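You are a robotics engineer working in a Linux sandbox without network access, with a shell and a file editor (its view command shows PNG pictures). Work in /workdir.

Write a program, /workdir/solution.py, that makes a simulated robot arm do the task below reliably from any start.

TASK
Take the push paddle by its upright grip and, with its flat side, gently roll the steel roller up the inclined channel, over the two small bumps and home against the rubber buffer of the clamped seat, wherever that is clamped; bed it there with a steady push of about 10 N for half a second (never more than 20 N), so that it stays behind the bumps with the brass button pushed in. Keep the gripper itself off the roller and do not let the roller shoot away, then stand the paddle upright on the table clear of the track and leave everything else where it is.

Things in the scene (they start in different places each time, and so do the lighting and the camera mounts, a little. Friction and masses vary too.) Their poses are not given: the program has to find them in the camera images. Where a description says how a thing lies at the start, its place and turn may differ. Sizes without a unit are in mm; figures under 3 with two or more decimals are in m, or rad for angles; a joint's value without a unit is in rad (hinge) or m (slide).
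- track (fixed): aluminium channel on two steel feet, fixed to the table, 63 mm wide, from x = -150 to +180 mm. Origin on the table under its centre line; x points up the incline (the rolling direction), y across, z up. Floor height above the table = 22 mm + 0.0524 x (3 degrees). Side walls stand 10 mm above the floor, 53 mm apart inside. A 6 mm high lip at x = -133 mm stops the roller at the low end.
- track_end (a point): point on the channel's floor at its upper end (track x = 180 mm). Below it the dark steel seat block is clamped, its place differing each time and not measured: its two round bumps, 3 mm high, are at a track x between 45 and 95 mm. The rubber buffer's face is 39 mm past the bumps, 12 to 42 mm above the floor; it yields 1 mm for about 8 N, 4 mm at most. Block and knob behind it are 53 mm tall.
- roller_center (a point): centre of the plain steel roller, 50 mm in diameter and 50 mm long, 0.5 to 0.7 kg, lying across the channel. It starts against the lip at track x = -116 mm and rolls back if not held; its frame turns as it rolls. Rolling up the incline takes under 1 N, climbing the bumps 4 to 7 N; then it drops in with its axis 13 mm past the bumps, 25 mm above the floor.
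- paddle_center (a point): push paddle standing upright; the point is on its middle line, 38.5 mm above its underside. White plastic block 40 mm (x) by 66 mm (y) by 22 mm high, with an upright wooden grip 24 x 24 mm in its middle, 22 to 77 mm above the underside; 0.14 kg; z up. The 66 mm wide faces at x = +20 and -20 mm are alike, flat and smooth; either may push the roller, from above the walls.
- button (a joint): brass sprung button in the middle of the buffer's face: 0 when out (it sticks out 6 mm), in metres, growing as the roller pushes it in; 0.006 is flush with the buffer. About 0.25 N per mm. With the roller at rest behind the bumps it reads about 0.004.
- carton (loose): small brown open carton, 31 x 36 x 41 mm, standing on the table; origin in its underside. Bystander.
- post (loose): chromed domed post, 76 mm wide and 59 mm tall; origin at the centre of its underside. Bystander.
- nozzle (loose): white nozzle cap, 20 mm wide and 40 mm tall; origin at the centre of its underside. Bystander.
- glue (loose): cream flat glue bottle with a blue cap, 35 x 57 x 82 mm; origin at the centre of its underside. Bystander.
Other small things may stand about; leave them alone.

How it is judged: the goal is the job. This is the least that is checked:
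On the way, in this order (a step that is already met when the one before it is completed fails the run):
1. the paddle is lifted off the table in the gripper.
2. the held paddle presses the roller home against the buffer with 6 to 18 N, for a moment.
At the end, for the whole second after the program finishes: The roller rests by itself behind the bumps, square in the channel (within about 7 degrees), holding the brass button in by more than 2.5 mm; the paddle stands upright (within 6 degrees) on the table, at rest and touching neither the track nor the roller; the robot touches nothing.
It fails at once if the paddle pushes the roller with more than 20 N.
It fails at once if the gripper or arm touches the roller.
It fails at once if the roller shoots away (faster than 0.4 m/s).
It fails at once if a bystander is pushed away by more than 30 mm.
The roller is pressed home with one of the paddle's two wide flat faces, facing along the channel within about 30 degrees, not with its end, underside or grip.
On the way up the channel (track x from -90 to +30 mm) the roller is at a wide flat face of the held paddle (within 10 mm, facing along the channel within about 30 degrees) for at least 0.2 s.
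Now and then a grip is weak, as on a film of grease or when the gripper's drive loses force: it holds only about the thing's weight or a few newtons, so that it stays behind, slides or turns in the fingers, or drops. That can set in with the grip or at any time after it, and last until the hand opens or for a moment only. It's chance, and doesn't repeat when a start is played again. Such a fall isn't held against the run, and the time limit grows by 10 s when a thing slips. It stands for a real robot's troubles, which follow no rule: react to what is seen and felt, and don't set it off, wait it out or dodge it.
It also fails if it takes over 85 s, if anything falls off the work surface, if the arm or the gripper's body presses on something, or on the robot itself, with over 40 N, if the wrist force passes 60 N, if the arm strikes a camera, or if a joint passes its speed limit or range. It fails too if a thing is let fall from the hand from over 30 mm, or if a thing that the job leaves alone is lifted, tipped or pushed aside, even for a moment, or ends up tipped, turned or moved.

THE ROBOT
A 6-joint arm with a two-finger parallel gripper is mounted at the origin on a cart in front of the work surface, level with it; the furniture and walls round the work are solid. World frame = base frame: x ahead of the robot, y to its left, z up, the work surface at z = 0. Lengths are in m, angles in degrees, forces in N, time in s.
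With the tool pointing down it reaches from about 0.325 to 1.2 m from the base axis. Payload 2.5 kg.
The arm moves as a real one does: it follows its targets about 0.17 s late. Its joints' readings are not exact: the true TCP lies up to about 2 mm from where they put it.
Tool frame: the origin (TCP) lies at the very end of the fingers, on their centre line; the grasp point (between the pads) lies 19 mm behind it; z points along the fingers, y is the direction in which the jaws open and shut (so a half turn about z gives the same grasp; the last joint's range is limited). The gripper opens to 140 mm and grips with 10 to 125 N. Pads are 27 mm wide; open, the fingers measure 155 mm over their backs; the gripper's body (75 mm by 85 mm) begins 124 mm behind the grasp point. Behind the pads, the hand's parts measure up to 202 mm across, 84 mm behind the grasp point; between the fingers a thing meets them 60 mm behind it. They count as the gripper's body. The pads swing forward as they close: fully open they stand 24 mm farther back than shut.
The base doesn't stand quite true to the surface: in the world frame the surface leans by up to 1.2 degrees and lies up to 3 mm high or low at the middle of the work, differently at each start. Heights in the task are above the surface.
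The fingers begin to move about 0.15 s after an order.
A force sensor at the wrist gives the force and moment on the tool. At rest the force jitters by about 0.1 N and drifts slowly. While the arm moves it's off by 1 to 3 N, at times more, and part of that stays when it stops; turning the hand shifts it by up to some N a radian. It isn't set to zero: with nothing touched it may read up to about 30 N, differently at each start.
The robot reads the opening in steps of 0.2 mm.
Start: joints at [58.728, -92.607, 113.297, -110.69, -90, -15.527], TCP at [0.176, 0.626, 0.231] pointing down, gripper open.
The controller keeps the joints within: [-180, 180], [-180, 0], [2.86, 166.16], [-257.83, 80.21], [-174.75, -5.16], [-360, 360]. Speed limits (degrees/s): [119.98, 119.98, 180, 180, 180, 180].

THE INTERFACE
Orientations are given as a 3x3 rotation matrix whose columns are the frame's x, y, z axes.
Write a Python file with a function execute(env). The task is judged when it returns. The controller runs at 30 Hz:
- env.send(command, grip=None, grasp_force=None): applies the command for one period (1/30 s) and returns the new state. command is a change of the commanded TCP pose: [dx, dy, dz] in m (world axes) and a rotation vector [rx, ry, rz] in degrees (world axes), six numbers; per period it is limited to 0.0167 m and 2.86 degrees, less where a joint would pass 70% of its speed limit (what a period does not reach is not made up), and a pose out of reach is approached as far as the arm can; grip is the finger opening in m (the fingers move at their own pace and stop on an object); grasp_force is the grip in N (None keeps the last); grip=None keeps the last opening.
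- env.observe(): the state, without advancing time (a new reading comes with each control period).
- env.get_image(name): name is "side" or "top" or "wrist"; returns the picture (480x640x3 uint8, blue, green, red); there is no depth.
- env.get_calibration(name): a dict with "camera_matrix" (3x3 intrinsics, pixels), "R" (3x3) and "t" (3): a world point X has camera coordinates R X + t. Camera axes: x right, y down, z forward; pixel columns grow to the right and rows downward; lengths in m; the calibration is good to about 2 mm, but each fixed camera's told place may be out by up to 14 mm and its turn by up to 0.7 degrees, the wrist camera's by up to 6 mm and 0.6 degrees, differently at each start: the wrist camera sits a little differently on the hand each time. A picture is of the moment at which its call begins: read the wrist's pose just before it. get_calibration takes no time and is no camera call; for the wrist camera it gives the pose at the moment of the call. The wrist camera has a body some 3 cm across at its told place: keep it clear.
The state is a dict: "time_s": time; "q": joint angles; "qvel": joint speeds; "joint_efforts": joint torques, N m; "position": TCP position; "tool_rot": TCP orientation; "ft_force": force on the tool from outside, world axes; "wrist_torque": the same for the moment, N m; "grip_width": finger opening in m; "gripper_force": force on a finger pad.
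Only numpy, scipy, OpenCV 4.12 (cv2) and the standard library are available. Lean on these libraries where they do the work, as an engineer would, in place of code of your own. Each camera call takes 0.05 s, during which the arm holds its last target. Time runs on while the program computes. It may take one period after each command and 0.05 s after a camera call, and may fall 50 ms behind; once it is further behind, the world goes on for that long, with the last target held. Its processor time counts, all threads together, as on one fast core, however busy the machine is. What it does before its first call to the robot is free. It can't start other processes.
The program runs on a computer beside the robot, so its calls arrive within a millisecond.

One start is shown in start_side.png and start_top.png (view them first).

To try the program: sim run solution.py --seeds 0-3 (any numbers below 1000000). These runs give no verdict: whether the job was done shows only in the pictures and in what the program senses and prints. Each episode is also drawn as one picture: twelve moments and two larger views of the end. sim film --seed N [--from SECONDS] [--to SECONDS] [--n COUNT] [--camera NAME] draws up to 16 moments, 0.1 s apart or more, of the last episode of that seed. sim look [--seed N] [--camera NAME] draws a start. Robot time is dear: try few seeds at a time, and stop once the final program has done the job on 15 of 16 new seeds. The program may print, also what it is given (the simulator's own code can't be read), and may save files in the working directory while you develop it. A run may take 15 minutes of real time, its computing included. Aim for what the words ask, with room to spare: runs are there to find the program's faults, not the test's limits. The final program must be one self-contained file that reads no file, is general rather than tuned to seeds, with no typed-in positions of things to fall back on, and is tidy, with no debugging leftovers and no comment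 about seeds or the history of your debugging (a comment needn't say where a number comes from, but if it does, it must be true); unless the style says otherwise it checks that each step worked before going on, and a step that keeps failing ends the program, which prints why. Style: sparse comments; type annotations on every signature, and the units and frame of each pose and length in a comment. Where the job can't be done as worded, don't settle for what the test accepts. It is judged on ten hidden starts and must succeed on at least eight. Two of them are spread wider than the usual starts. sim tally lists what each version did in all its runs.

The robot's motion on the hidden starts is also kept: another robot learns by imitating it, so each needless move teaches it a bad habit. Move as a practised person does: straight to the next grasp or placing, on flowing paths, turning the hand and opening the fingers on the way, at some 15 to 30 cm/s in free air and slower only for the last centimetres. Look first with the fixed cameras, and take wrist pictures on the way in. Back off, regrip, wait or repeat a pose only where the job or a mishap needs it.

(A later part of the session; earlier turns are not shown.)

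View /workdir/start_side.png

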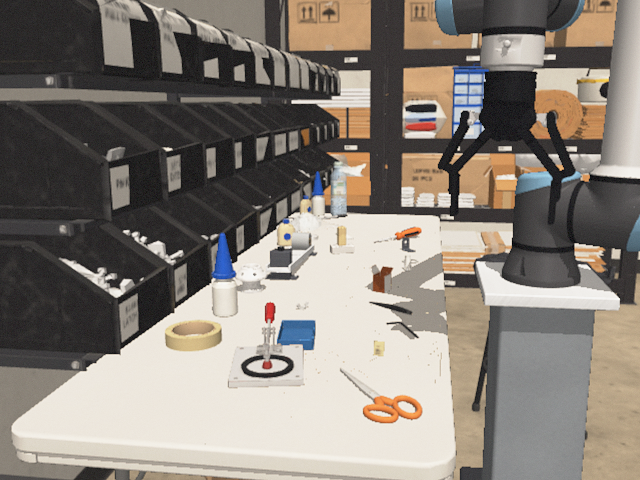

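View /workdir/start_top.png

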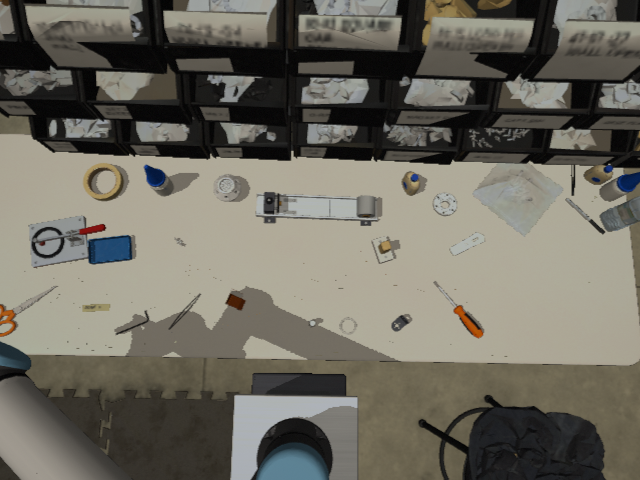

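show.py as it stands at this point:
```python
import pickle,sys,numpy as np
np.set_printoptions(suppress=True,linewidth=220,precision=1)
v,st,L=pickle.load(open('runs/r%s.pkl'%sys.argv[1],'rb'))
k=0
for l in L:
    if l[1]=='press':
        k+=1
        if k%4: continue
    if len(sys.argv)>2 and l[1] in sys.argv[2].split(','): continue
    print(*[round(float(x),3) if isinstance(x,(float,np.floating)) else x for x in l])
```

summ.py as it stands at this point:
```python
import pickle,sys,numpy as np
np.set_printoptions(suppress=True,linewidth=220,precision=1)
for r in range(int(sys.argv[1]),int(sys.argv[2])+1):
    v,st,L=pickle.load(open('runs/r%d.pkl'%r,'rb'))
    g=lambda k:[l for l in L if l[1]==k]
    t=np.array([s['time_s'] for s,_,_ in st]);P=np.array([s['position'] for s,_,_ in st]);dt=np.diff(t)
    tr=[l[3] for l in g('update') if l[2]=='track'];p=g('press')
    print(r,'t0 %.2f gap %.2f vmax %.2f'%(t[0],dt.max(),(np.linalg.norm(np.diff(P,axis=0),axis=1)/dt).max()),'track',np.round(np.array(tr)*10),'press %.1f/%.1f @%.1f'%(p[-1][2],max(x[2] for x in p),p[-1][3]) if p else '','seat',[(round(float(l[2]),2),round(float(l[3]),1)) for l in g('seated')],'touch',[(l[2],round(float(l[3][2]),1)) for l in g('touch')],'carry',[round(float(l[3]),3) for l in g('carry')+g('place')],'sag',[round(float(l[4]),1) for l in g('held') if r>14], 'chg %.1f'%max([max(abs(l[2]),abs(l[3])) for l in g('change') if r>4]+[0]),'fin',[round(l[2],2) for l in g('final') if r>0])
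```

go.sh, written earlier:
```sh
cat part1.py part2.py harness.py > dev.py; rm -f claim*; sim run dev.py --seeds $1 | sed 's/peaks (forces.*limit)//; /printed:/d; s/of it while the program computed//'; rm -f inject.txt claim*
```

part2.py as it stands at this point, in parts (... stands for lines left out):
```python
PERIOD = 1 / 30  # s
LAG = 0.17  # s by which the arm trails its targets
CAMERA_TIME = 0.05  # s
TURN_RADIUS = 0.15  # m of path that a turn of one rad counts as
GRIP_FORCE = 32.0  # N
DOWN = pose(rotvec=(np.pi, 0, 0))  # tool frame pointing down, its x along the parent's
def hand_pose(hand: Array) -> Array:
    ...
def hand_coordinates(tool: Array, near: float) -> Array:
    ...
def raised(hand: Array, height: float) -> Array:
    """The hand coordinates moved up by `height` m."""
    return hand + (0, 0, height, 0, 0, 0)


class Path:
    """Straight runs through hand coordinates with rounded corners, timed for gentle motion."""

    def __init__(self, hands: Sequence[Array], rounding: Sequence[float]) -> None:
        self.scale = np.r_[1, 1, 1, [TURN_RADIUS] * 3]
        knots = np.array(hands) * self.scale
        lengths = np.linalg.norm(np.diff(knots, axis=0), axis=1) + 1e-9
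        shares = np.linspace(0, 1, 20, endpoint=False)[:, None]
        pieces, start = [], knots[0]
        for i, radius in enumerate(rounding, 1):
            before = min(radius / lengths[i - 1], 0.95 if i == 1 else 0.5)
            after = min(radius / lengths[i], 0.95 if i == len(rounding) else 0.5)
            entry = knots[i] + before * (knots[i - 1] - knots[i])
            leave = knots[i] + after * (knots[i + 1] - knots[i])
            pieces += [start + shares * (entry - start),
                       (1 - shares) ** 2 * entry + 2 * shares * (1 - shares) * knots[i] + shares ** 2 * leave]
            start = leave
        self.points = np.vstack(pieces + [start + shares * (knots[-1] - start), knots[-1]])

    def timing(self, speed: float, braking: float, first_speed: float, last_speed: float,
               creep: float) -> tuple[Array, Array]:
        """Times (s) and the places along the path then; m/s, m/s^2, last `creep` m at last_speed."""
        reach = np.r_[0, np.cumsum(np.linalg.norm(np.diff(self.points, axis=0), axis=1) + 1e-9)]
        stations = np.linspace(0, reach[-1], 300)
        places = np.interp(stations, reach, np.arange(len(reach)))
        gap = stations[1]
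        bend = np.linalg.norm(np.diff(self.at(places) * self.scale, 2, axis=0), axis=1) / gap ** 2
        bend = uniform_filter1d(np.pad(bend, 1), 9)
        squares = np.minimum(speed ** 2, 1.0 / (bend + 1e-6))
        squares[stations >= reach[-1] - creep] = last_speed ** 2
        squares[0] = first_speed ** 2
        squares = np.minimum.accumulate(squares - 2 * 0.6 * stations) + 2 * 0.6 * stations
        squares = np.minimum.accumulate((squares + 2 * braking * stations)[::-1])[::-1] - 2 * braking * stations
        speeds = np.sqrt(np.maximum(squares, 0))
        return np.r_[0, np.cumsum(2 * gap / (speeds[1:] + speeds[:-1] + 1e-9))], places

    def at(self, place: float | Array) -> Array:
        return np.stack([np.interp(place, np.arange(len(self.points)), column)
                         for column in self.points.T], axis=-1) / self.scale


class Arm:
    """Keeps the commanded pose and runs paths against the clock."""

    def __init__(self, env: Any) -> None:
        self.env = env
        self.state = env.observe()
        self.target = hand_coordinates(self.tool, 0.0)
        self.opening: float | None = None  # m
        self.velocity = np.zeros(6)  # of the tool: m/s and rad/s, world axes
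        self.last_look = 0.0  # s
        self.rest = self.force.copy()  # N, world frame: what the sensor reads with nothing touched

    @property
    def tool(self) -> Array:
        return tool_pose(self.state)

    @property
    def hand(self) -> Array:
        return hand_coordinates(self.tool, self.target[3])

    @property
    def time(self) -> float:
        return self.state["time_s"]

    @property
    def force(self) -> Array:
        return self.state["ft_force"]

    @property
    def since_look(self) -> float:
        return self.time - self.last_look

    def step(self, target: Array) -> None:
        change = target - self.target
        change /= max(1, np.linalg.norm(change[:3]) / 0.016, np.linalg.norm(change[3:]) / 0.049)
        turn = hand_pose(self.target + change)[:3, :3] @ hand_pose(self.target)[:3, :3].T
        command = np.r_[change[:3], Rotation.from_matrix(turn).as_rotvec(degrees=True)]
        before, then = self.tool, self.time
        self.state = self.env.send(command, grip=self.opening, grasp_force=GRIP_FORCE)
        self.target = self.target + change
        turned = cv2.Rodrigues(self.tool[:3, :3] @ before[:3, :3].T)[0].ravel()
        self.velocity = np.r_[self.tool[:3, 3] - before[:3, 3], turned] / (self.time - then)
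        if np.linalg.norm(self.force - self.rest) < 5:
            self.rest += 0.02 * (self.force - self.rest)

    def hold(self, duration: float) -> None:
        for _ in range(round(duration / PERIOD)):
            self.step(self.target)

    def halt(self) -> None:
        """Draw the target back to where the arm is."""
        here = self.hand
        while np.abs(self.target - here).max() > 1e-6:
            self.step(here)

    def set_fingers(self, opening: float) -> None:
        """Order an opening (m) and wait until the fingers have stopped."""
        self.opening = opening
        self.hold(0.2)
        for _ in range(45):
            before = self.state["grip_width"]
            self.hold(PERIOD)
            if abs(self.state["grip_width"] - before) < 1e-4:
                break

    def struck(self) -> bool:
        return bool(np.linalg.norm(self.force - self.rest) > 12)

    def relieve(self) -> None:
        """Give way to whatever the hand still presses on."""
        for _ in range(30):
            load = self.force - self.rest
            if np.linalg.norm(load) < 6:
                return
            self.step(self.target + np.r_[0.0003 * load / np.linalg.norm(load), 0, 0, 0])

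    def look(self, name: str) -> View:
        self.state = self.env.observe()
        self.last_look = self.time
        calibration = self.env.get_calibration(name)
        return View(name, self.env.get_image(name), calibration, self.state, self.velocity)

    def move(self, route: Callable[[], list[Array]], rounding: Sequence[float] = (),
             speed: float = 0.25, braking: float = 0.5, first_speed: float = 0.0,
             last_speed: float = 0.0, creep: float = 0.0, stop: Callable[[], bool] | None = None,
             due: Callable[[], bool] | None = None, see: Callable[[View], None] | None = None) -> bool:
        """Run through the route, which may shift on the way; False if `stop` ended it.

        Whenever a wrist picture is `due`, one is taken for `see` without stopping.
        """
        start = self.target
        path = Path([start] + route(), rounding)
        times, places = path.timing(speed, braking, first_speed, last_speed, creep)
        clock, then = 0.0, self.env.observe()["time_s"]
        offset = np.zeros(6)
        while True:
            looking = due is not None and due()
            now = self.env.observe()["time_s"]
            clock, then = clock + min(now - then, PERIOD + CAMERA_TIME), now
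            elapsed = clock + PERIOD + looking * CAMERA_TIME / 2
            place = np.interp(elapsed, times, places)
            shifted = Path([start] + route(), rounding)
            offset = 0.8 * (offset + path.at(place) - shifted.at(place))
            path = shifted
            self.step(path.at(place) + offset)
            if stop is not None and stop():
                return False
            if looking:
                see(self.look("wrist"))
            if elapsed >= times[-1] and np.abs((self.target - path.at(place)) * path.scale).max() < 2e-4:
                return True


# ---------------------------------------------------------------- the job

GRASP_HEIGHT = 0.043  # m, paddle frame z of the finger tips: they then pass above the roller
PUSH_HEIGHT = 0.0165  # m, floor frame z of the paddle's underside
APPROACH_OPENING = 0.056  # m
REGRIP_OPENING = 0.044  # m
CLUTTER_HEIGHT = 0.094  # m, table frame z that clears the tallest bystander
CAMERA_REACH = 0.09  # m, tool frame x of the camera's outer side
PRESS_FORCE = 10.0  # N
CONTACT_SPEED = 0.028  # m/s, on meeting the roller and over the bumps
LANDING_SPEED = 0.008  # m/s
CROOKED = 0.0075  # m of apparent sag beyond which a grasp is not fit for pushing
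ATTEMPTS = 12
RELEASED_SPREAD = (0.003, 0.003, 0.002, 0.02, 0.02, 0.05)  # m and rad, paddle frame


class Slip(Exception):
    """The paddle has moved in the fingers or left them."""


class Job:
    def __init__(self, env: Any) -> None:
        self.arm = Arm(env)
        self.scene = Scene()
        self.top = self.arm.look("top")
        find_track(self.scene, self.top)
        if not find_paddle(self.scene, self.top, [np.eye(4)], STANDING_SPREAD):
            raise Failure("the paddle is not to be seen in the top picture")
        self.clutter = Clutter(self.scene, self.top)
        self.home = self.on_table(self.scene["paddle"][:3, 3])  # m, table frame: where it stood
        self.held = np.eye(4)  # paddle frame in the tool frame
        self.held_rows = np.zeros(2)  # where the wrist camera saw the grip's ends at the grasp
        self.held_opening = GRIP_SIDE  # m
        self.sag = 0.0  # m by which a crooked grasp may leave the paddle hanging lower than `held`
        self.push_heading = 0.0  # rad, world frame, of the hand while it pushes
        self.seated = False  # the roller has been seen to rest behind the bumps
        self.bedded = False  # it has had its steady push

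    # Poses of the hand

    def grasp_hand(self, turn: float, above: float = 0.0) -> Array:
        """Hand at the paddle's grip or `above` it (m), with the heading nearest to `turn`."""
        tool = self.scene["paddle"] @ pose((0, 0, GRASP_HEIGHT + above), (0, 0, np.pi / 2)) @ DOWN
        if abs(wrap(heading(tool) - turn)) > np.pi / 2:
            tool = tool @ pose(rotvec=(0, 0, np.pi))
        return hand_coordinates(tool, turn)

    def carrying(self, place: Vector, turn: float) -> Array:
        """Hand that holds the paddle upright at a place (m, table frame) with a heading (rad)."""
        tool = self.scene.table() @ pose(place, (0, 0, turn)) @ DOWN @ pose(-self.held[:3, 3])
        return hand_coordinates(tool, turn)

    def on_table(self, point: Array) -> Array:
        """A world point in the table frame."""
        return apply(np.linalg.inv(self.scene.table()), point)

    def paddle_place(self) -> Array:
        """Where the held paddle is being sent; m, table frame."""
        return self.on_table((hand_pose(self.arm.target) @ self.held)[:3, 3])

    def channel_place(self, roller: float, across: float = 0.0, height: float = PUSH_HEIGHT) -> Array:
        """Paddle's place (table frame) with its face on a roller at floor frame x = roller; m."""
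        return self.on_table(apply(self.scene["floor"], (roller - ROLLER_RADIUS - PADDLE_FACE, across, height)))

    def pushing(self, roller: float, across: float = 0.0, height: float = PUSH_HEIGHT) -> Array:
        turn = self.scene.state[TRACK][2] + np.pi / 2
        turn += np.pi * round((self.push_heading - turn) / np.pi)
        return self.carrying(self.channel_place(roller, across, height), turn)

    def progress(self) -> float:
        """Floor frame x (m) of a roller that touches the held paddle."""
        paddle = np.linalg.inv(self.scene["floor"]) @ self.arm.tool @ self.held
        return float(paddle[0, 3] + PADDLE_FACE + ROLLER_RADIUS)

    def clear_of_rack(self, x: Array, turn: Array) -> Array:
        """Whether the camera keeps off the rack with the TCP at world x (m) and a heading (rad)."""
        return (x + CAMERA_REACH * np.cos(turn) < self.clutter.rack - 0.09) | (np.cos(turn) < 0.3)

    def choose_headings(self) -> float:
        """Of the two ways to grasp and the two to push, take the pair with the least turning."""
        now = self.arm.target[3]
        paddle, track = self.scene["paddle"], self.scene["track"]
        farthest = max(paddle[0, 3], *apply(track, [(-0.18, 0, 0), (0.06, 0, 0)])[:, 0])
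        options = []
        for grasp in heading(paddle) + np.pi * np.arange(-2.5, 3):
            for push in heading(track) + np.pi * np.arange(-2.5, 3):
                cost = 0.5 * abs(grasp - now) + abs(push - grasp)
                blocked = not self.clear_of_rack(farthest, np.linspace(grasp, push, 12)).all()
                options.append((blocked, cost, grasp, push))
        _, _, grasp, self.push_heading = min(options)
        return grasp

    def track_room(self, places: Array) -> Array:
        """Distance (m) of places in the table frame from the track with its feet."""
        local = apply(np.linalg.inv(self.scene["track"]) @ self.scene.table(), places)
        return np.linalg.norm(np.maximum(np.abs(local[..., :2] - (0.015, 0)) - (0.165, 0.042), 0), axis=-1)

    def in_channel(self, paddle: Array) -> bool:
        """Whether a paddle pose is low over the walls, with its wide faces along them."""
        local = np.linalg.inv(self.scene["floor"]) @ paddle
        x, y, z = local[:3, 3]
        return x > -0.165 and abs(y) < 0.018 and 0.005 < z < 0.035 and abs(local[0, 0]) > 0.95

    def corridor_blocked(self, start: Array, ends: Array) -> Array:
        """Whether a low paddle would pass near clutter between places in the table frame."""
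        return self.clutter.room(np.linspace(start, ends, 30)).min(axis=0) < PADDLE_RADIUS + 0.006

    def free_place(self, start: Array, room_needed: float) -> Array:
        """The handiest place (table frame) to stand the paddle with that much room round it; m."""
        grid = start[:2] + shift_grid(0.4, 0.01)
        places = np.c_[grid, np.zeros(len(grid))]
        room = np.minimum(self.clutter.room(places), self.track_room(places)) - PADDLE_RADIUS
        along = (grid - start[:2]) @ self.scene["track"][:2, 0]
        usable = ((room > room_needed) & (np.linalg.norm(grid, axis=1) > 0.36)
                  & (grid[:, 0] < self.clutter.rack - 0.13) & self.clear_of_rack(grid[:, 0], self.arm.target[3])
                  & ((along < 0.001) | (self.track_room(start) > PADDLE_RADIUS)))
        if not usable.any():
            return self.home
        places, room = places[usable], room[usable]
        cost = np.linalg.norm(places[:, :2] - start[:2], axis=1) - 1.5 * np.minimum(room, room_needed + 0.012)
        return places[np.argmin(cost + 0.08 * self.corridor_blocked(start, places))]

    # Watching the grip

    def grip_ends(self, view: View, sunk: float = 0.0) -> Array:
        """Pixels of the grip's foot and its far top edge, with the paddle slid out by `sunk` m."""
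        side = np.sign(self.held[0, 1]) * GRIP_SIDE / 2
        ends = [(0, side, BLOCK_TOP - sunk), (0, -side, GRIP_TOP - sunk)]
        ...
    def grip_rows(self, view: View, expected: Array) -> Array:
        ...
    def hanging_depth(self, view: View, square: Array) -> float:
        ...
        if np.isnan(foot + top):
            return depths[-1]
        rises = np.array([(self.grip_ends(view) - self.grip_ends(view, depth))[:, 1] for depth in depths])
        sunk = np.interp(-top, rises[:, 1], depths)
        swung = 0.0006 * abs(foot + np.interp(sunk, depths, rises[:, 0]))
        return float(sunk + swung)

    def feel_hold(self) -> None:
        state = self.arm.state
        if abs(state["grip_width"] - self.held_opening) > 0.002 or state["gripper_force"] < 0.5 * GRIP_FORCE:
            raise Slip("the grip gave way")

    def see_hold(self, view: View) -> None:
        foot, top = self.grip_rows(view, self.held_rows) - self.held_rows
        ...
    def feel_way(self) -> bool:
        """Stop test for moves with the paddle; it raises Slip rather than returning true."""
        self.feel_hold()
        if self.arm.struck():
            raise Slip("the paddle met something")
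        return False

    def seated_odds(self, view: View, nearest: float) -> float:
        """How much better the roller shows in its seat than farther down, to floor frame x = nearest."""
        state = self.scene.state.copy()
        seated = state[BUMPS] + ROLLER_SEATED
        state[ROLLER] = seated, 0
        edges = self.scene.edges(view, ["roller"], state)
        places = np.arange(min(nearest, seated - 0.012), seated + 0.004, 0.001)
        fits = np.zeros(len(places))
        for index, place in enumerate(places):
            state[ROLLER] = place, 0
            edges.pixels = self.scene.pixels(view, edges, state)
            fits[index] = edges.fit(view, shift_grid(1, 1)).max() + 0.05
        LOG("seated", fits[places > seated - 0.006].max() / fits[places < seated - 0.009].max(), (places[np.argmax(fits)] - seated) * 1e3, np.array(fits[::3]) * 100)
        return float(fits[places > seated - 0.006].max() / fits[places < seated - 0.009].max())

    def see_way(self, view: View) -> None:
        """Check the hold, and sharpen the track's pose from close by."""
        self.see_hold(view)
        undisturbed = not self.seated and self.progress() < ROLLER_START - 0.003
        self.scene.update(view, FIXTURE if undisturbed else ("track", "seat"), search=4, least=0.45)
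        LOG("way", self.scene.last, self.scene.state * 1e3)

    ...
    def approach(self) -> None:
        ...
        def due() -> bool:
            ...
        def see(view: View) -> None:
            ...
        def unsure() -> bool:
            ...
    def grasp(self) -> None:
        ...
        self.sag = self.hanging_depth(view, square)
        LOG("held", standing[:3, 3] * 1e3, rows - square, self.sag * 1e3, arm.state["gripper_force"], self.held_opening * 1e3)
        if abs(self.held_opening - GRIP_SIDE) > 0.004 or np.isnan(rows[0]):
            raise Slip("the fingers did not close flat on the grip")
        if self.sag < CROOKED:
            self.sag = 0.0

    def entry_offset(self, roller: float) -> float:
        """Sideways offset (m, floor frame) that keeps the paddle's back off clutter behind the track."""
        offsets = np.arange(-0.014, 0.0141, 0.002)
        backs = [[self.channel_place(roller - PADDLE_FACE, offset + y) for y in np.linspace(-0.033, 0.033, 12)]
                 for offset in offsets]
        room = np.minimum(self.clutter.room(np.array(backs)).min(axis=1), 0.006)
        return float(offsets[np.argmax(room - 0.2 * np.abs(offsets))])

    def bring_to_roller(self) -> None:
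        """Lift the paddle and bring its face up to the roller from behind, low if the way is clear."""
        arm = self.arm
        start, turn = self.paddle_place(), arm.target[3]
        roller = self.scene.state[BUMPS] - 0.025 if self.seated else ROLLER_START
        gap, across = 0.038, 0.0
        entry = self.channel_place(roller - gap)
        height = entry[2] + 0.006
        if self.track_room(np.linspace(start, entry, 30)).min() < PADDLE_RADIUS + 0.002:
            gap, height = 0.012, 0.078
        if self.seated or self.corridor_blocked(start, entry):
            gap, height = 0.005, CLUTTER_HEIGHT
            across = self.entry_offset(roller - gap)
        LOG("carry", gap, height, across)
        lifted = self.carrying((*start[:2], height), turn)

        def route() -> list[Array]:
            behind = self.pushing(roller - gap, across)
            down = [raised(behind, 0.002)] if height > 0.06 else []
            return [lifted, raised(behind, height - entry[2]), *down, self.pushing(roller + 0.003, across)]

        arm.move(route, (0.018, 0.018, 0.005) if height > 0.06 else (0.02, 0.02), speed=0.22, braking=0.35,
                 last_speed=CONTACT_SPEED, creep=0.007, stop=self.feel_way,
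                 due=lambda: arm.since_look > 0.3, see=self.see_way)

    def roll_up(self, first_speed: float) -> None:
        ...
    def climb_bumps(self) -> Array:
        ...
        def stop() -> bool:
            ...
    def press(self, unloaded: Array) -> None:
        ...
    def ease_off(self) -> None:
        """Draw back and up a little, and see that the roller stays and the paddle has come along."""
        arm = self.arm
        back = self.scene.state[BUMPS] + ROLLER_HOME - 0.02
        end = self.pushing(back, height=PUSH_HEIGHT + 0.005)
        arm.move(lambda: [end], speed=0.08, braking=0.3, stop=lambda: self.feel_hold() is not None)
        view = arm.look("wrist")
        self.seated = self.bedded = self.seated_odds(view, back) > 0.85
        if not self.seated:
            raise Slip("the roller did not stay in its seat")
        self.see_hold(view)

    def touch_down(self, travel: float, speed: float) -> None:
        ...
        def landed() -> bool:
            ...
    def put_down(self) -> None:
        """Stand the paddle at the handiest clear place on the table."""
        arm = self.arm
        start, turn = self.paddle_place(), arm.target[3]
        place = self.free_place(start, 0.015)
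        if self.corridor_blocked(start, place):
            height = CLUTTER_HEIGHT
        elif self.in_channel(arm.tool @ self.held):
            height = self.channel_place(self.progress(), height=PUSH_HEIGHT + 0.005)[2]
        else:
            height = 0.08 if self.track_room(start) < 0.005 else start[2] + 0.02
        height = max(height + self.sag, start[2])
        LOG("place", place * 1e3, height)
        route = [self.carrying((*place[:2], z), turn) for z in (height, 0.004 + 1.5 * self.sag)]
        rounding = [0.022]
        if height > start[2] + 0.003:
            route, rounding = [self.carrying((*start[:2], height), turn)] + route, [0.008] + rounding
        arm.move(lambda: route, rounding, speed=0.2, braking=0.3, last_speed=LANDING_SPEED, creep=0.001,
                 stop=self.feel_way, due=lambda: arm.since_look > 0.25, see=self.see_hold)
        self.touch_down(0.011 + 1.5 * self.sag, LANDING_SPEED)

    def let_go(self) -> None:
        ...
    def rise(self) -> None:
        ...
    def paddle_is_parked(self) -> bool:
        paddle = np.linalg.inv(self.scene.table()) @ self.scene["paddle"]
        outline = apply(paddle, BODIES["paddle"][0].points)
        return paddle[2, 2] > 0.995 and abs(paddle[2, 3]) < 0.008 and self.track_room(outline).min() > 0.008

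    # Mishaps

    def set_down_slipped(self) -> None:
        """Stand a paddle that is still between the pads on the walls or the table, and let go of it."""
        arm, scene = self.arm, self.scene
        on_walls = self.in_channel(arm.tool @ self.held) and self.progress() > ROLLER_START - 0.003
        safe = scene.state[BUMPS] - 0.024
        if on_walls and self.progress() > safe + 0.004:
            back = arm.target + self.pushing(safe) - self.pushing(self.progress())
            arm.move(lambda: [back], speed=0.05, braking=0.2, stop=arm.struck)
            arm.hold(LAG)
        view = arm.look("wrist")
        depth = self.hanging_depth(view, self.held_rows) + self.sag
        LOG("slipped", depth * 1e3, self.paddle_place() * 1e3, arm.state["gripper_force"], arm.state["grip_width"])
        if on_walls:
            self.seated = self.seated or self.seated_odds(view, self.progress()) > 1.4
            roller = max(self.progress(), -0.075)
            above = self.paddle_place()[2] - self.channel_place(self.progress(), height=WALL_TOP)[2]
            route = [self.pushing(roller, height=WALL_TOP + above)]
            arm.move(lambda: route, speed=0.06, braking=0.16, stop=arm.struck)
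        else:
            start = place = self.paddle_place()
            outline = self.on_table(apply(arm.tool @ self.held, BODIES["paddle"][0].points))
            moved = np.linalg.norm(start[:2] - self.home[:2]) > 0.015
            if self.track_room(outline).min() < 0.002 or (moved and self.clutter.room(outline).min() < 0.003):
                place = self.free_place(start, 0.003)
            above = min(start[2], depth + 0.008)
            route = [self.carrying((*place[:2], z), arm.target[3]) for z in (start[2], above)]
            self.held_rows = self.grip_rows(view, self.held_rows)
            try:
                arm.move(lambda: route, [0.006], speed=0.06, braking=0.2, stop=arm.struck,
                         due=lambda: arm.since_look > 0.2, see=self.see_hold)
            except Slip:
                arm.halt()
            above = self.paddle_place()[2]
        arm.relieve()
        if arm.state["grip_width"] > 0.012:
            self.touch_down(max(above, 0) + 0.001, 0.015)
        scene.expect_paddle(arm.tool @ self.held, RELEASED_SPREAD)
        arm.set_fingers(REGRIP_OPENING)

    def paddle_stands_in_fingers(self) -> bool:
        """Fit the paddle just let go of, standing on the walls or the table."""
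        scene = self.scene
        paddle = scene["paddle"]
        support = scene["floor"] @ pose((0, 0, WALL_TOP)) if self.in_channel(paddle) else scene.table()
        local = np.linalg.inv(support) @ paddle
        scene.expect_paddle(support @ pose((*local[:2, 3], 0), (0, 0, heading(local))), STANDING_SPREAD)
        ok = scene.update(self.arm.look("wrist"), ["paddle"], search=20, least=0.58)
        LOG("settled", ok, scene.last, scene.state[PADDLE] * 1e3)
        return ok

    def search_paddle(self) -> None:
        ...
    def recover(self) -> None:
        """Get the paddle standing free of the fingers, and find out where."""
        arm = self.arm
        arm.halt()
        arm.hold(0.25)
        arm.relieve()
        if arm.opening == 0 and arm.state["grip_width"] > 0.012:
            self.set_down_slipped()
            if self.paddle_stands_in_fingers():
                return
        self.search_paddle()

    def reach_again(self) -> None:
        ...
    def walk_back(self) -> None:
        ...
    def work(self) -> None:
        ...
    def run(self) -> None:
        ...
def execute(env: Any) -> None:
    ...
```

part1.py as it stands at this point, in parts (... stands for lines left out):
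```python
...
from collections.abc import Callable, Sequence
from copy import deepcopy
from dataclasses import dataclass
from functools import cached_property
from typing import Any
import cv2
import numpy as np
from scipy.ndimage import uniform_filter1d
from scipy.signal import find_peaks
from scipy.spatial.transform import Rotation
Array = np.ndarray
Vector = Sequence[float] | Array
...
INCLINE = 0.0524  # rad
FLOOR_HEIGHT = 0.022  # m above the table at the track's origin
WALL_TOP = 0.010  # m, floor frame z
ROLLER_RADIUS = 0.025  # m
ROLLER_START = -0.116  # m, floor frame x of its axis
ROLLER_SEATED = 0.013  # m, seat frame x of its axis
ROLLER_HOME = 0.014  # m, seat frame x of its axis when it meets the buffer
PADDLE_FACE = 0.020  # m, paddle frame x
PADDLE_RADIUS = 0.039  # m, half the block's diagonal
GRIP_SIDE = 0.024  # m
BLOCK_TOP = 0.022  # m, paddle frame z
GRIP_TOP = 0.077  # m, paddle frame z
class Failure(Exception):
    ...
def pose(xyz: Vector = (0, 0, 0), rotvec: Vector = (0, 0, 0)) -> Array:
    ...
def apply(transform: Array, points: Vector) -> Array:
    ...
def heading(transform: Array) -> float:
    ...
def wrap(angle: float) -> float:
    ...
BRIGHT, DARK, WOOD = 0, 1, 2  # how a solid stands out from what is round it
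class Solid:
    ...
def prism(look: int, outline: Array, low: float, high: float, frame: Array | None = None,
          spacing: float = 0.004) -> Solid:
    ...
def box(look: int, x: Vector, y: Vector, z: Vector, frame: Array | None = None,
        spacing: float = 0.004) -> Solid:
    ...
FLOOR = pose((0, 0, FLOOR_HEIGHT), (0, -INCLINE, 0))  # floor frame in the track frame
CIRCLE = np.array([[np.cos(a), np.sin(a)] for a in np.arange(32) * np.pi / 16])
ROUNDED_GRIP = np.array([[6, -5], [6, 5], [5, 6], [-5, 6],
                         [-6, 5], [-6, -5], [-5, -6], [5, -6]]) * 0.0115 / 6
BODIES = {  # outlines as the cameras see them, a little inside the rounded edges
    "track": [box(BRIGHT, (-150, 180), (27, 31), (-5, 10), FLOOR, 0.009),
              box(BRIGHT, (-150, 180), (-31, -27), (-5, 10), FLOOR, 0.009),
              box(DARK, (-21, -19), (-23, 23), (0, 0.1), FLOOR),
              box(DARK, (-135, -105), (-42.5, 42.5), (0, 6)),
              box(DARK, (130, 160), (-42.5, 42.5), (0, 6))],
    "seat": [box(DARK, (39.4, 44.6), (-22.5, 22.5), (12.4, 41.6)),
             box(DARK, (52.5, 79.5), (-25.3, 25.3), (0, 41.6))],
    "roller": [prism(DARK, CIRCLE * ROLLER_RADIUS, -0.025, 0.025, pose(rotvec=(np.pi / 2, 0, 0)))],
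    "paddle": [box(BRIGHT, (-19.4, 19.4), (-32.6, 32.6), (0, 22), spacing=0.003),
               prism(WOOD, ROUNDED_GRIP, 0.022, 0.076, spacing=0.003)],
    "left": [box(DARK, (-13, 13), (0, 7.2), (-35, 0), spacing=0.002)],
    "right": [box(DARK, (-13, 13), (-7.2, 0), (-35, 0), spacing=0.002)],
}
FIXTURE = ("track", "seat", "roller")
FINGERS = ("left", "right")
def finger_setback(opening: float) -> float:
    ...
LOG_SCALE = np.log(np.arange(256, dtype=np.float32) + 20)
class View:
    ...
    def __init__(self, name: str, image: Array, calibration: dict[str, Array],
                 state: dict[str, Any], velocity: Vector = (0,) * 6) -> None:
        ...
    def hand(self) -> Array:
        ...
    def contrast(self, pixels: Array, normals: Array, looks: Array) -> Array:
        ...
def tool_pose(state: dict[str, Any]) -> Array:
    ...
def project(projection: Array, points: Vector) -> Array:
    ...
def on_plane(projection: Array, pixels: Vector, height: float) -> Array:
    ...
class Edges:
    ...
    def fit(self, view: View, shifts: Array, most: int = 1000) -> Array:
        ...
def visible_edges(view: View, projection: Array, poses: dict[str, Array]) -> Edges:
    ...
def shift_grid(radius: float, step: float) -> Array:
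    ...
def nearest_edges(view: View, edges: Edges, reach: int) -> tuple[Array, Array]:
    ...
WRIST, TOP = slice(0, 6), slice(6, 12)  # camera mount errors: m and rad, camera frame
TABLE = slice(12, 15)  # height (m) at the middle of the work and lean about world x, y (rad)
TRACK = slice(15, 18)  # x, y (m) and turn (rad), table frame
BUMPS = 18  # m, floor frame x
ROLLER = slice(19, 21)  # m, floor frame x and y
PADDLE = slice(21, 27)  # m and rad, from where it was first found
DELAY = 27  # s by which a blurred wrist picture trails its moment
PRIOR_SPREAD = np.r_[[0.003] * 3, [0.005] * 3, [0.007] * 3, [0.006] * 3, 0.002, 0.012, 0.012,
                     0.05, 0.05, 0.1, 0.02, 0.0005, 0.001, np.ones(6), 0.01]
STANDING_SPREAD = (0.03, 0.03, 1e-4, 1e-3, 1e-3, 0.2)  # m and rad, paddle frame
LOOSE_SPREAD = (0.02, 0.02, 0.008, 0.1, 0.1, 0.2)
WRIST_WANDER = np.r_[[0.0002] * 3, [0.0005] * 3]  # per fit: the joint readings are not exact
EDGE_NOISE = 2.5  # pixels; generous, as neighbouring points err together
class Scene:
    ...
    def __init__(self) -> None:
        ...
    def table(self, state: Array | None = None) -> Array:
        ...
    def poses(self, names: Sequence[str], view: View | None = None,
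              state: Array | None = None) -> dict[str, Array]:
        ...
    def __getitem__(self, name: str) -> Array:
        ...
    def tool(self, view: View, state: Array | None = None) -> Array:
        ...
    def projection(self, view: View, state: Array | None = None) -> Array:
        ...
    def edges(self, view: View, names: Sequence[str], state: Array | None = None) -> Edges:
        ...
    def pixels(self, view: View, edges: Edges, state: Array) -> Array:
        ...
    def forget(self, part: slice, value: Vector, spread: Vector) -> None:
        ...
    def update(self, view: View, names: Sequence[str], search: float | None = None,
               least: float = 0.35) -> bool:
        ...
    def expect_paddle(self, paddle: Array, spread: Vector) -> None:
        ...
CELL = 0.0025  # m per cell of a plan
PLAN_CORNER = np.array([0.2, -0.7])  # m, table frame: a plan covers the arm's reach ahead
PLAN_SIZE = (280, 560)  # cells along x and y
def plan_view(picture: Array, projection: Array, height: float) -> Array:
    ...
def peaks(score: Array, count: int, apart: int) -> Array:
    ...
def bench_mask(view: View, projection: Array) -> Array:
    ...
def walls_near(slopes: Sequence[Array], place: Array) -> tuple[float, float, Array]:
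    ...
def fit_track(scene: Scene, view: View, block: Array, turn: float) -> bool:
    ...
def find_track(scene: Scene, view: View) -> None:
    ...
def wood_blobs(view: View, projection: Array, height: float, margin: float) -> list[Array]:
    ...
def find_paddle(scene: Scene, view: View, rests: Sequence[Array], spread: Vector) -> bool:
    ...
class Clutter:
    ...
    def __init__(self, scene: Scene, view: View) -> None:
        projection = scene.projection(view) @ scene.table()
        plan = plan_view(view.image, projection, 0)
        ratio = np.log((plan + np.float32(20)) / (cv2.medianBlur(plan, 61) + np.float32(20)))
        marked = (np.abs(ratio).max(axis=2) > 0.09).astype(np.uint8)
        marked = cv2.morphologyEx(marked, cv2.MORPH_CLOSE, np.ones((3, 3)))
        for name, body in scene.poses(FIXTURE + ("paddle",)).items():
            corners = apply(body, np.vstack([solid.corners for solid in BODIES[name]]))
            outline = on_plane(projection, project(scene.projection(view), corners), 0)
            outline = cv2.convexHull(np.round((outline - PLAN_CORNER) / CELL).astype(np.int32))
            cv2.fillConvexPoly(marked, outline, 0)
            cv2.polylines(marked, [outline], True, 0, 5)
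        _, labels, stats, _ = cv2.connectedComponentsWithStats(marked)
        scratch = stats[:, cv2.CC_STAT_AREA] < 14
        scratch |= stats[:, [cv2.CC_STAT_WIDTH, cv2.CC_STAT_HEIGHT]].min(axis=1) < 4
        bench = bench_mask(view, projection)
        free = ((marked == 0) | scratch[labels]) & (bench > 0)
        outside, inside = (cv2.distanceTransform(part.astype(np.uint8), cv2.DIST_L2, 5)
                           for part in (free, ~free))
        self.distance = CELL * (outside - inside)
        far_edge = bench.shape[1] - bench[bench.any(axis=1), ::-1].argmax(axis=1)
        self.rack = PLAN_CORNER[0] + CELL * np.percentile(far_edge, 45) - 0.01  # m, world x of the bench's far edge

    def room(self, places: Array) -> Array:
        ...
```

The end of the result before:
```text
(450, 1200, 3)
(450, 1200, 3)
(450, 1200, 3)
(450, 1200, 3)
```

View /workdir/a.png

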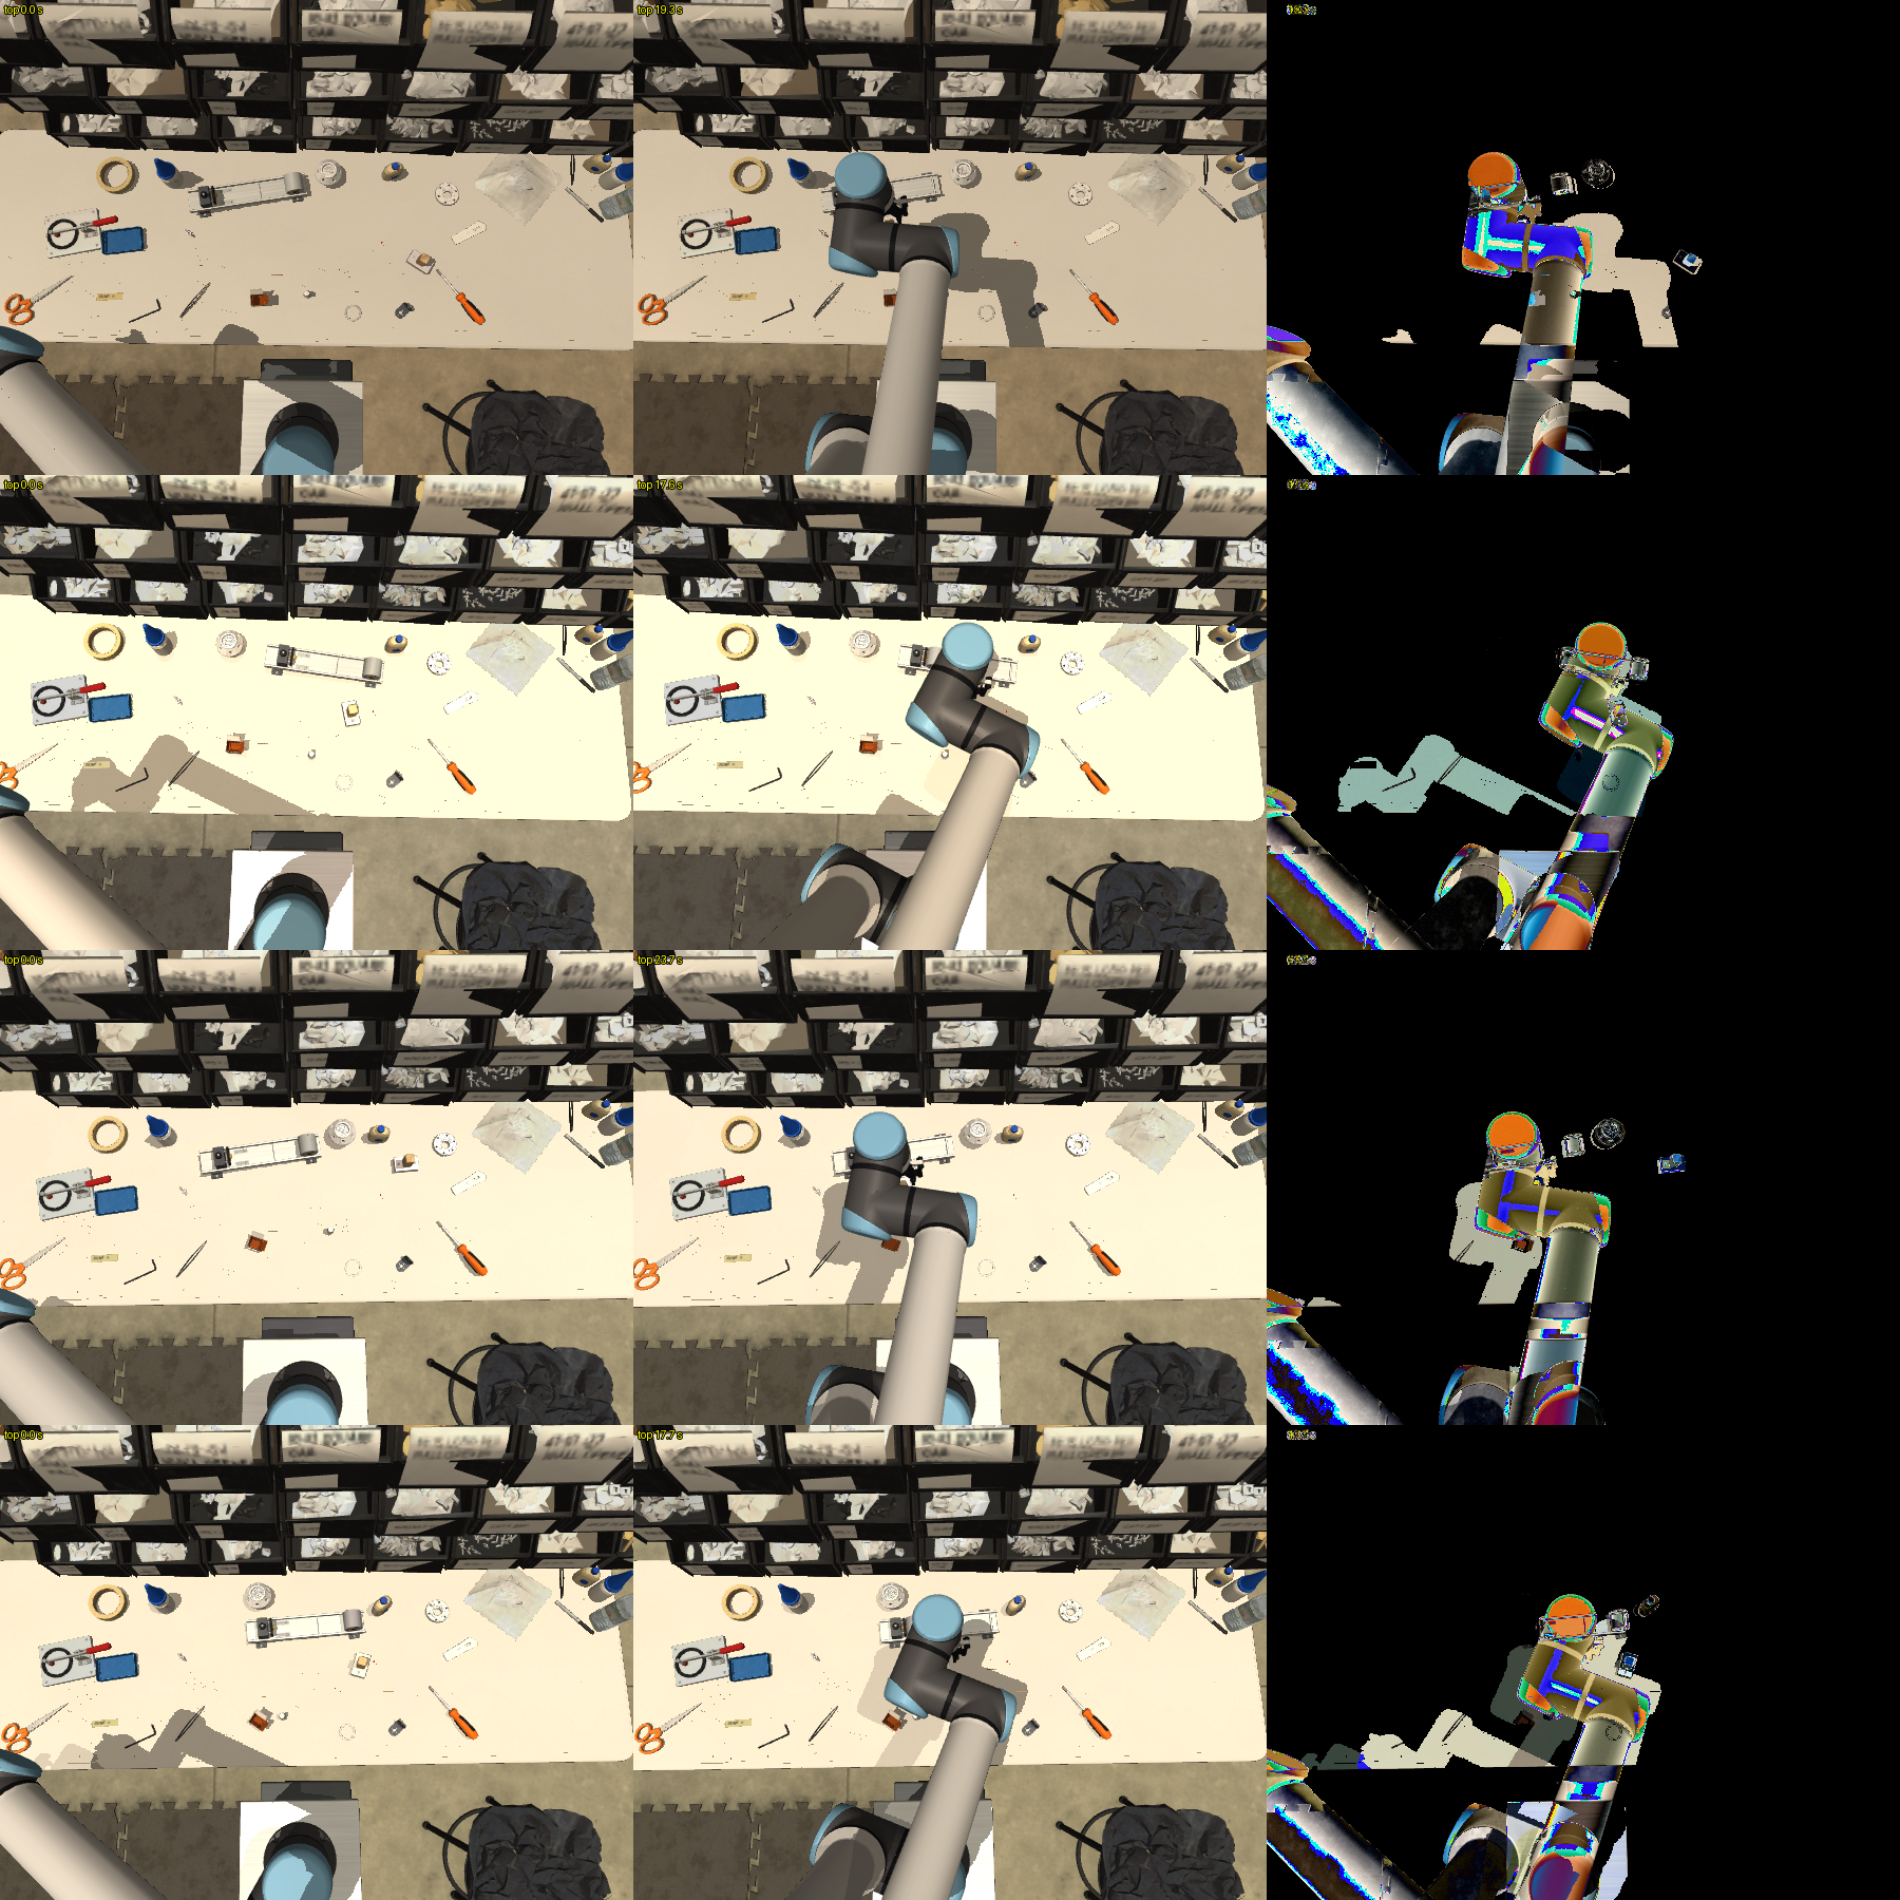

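```bash
cd /workdir; cat > t_seat.py <<'E'
import part1 as S,pickle,cv2,numpy as np,sys
np.set_printoptions(suppress=True,linewidth=200,precision=2)
for r in range(15,23):
    o,st,L=pickle.load(open('runs/r%d.pkl'%r,'rb'))
    sc=S.Scene();u=[l for l in L if l[1] in('update','way')][-1][-1]/1e3;sc.state[:len(u)]=u;v=S.View(o[0][0],o[0][3],o[0][2],o[0][1]);s2=S.Scene();S.find_track(s2,v);sc.middle=s2.middle
    ts=[l[0] for l in L if l[1]=='seated'][0];tp=[l[0] for l in L if l[1]=='press'][0]
    pos=min(o,key=lambda x:abs(x[1]['time_s']-ts+.05));neg=[x for x in o if x[1]['time_s']<tp][-1];out=[]
    for x in(pos,neg):
        v=S.View(x[0],x[3],x[2],x[1]);near=S.apply(np.linalg.inv(sc['floor']),x[1]['position'])[0]+.043
        seat=sc.state[18]+.013;places=np.arange(min(near,seat-.012),seat+.004,.001);state=sc.state.copy()
        P=sc.projection(v);F=sc['floor'];side=np.sign(S.apply(np.linalg.inv(F),-v.told[:3,:3].T@v.told[:3,3])[1])
        g=np.mgrid[-.009:.0091:.002,-.008:.0081:.002].reshape(2,-1).T
        w=np.array([cv2.remap(v.warmth,S.project(P,S.apply(F,np.c_[p+g[:,0],0*g[:,0]+side*.025,.025+g[:,1]])).astype(np.float32)[None],None,1).mean() for p in places])
        out.append((round((places[w.argmax()]-seat)*1e3),round(float(np.ptp(w)),2),round((near-seat)*1e3)))
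    print(r,out)
E
python3 t_seat.py; python3 show.py 20 | grep carry
```

```text
15 [(-1, 0.15, -15), (-46, 0.26, -46)]
16 [(-1, 0.22, -15), (-47, 0.35, -48)]
17 [(-1, 0.15, -15), (-47, 0.22, -48)]
18 [(2, 0.26, -15), (-47, 0.33, -48)]
19 [(-1, 0.2, -15), (-49, 0.35, -50)]
20 [(-2, 0.12, -15), (-48, 0.19, -48)]
21 [(-2, 0.12, -15), (-49, 0.23, -49)]
22 [(-2, 0.09, -15), (-48, 0.18, -48)]
5.208 carry 0.005 0.094 0.012
```

```bash
cd /workdir; python3 - <<'E'
s=open('part2.py').read()
a=s.index("    def seated_odds");b=s.index("    def see_way")
s=s[:a]+'''    def roller_is_seated(self, view: View) -> bool:
        """Look for the brass bush in its end, from the paddle's face up to the seat."""
        floor, projection = self.scene["floor"], self.scene.projection(view)
        seated = self.scene.state[BUMPS] + ROLLER_SEATED
        places = np.arange(min(self.progress(), seated - 0.012), seated + 0.005, 0.001)
        near_end = ROLLER_RADIUS * np.sign(floor[:3, 1] @ view.tool[:3, 0])
        bush = np.insert(shift_grid(0.009, 0.002) + (0, ROLLER_RADIUS), 1, near_end, axis=1)
        pixels = project(projection, apply(floor, bush + places[:, None, None] * (1, 0, 0)))
        warmth = cv2.remap(view.warmth, pixels.astype(np.float32), None, cv2.INTER_LINEAR).mean(axis=1)
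        LOG("seated", float(np.ptp(warmth)), (places[warmth.argmax()] - seated) * 1e3)
        return bool(places[warmth.argmax()] > seated - 0.007)

'''+s[b:]
s=s.replace("self.seated_odds(view, back) > 0.85","self.roller_is_seated(view)").replace("self.seated_odds(view, self.progress()) > 1.4","self.roller_is_seated(view)")
a=s.index("    def entry_offset");b=s.index("    def bring_to_roller")
s=s[:a]+'''    def entry_from_above(self) -> tuple[float, float]:
        """Gap to the roller and sideways offset (m, floor frame) that keep the paddle off clutter.

        Where room is short the gap is negative: the descending face wedges the roller forward.
        """
        def room(gap: float, across: float) -> float:
            back = [self.channel_place(ROLLER_START - gap - PADDLE_FACE, across + y)
                    for y in np.linspace(-0.033, 0.033, 9)]
            return min(self.clutter.room(np.array(back)).min(), CLUTTER_MARGIN)

        if room(0.006, 0) >= CLUTTER_MARGIN:
            return 0.006, 0.0
        gap = -0.0035
        return gap, max(np.linspace(-0.018, 0.018, 7), key=lambda across: room(gap, across) - 0.1 * abs(across))

'''+s[b:]
s=s.replace('''            gap, height = 0.005, CLUTTER_HEIGHT
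            across = self.entry_offset(roller - gap)
''','''            height = CLUTTER_HEIGHT
            gap, across = (0.006, 0.0) if self.seated else self.entry_from_above()
''').replace('''            return [lifted, raised(behind, height - entry[2]), *down, self.pushing(roller + 0.003, across)]''','''            touching = self.pushing(roller + max(0.003, 0.007 - gap), across)
            return [lifted, raised(behind, height - entry[2]), *down, touching]''').replace("last_speed=CONTACT_SPEED, creep=0.007, stop","last_speed=CONTACT_SPEED, creep=0.007 if gap > 0 else 0.024, stop")
s=s.replace("CAMERA_REACH =","CLUTTER_MARGIN = 0.012  # m kept between the paddle and bystanders\nCAMERA_REACH =")
s=s.replace("< PADDLE_RADIUS + 0.006\n","< PADDLE_RADIUS + CLUTTER_MARGIN\n")
s=s.replace("and abs(y) < 0.018","and abs(y) < 0.021")
s=s.replace("self.rest) > 12)","self.rest) > 14)")
a=s.index("    def free_place");b=s.index("    # Watching the grip")
s=s[:a]+'''    def free_place(self, start: Array, track_margin: float) -> Array:
        """The handiest clear place to stand the paddle, not past the roller; m, table frame."""
        grid = start[:2] + shift_grid(0.35, 0.01)
        places = np.c_[grid, np.zeros(len(grid))]
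        spare = np.minimum(self.clutter.room(places) - CLUTTER_MARGIN,
                           self.track_room(places) - track_margin) - PADDLE_RADIUS
        within_reach = (np.linalg.norm(grid, axis=1) > 0.36) & (grid[:, 0] < self.clutter.rack - 0.13)
        usable = (spare > 0) & within_reach & self.clear_of_rack(grid[:, 0], self.arm.target[3])
        if self.track_room(start) < PADDLE_RADIUS:
            usable &= (grid - start[:2]) @ self.scene["track"][:2, 0] < 0.001
        if not usable.any():
            return self.home
        places = places[usable]
        cost = np.linalg.norm(places[:, :2] - start[:2], axis=1) - 1.5 * np.minimum(spare[usable], 0.012)
        return places[np.argmin(cost + 0.08 * self.corridor_blocked(start, places))]

'''+s[b:]
s=s.replace('''    def feel_hold(self) -> None:
''','''    def feel_hold(self) -> bool:
        """Stop test for moves with the paddle; it raises Slip rather than returning true."""
''').replace('''            raise Slip("the grip gave way")
''','''            raise Slip("the grip gave way")
        return False
''').replace("stop=lambda: self.feel_hold() is not None","stop=self.feel_hold")
s=s.replace('''        """Stop test for moves with the paddle; it raises Slip rather than returning true."""
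        self.feel_hold()
        if self.arm.struck():
            raise Slip("the paddle met something")
        return False''','''        """The same, also minding the wrist force."""
        if self.arm.struck():
            raise Slip("the paddle met something")
        return self.feel_hold()''')
a=s.index("    def set_down_slipped");b=s.index("    def paddle_stands_in_fingers")
s=s[:a]+'''    def bring_over_walls(self) -> float:
        """Take a slipped paddle to where both walls can bear it; returns its height over them, m."""
        arm = self.arm
        roller = float(np.clip(self.progress(), -0.075, self.scene.state[BUMPS] - 0.024))
        above = self.paddle_place()[2] - self.channel_place(self.progress(), height=WALL_TOP)[2]
        end = self.pushing(roller, height=WALL_TOP + above)
        arm.move(lambda: [end], speed=0.06, braking=0.16, stop=arm.struck)
        arm.hold(LAG)
        self.seated = self.seated or self.roller_is_seated(arm.look("wrist"))
        return above

    def bring_over_table(self) -> float:
        """Take a slipped paddle low over a clear part of the table; returns its height over it, m."""
        arm = self.arm
        view = arm.look("wrist")
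        depth = self.hanging_depth(view, self.held_rows) + self.sag
        self.held_rows = self.grip_rows(view, self.held_rows)
        start = place = self.paddle_place()
        height = start[2]
        LOG("slipped", depth * 1e3, start * 1e3, arm.state["gripper_force"], arm.state["grip_width"])
        outline = self.on_table(apply(arm.tool @ self.held, BODIES["paddle"][0].points))
        near_clutter = (self.clutter.room(outline).min() < CLUTTER_MARGIN
                        and np.linalg.norm(start[:2] - self.home[:2]) > 0.015)
        if near_clutter or self.track_room(outline).min() < 0.002:
            place = self.free_place(start, 0.003)
            height += depth if start[2] > 0.06 else 0.0
        places = [(*start[:2], height), (*place[:2], height), (*place[:2], min(start[2], depth + 0.008))]
        route = [self.carrying(point, arm.target[3]) for point in places]
        try:
            arm.move(lambda: route, (0.006, 0.006), speed=0.07, braking=0.2, stop=arm.struck,
                     due=lambda: arm.since_look > 0.2, see=self.see_hold)
        except Slip:
            arm.halt()
        return self.paddle_place()[2]

    def set_down_slipped(self) -> None:
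        """Stand a paddle that is still between the pads on the walls or the table, and let go of it."""
        arm = self.arm
        over_walls = self.in_channel(arm.tool @ self.held) and self.progress() > ROLLER_START - 0.003
        above = self.bring_over_walls() if over_walls else self.bring_over_table()
        arm.relieve()
        if arm.state["grip_width"] > GRIP_SIDE / 2:
            self.touch_down(max(above, 0) + 0.001, 0.014)
        self.scene.expect_paddle(arm.tool @ self.held, RELEASED_SPREAD)
        arm.set_fingers(REGRIP_OPENING)

'''+s[b:]
s=s.replace('''arm.state["grip_width"] > 0.012:
            self.set_down''','''arm.state["grip_width"] > GRIP_SIDE / 2:
            self.set_down''')
open('part2.py','w').write(s)
s=open('part1.py').read()
s=s.replace('''        bench = bench_mask(view, projection)
        free = ((marked == 0) | scratch[labels]) & (bench > 0)
''','''        things = ((marked > 0) & ~scratch[labels]).astype(np.uint8)
        bench = bench_mask(view, projection)
        free = (cv2.morphologyEx(things, cv2.MORPH_CLOSE, np.ones((5, 5))) == 0) & (bench > 0)
''')
open('part1.py','w').write(s)
E
bash go.sh 50,84,186 | grep -v drawn; python3 summ.py 23 25; for i in 23 24 25; do python3 show.py $i | grep carry; done; sim tally | tail -2
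```

```text
seed 50: ran (20.29 s, 0.54 s )
  : {'wrist_N': 10.23, 'joint_speed': 0.43}
    run 25
seed 84: ran (19.72 s, 0.81 s )
  : {'wrist_N': 11.39, 'joint_speed': 0.29}
    run 23
seed 186: ran (18.24 s, 0.28 s )
  : {'wrist_N': 11.41, 'joint_speed': 0.34}
    run 24
3 run
23 t0 0.79 gap 0.18 vmax 0.29 track [7. 7. 7. 9. 9. 0.] press 10.1/10.2 @0.3 seat [(0.11, -2.3)] touch [(True, -0.5)] carry [0.094, 0.044] sag [3.6] chg 0.8 fin [0.98]
24 t0 0.29 gap 0.15 vmax 0.28 track [8. 8. 8. 8.] press 10.3/10.5 @1.0 seat [(0.13, -0.9)] touch [(True, -1.4)] carry [0.094, 0.045] sag [4.0] chg 0.3 fin [0.81]
25 t0 0.62 gap 0.08 vmax 0.27 track [7. 6. 7. 7. 0. 0. 0.] press 10.2/10.3 @0.7 seat [(0.15, -1.1)] touch [(True, -1.1)] carry [0.094, 0.044] sag [3.5] chg 0.5 fin [0.81]
6.075 carry -0.004 0.094 0.018
5.208 carry -0.004 0.094 0.018
6.192 carry -0.004 0.094 0.006
version 9, dev.py: 3 runs, on seeds 50,84,186; peak wrist force 11 N, highest fall 0 mm, largest shift of a thing to be left alone 0 mm
The program as it stands hasn't run.
```

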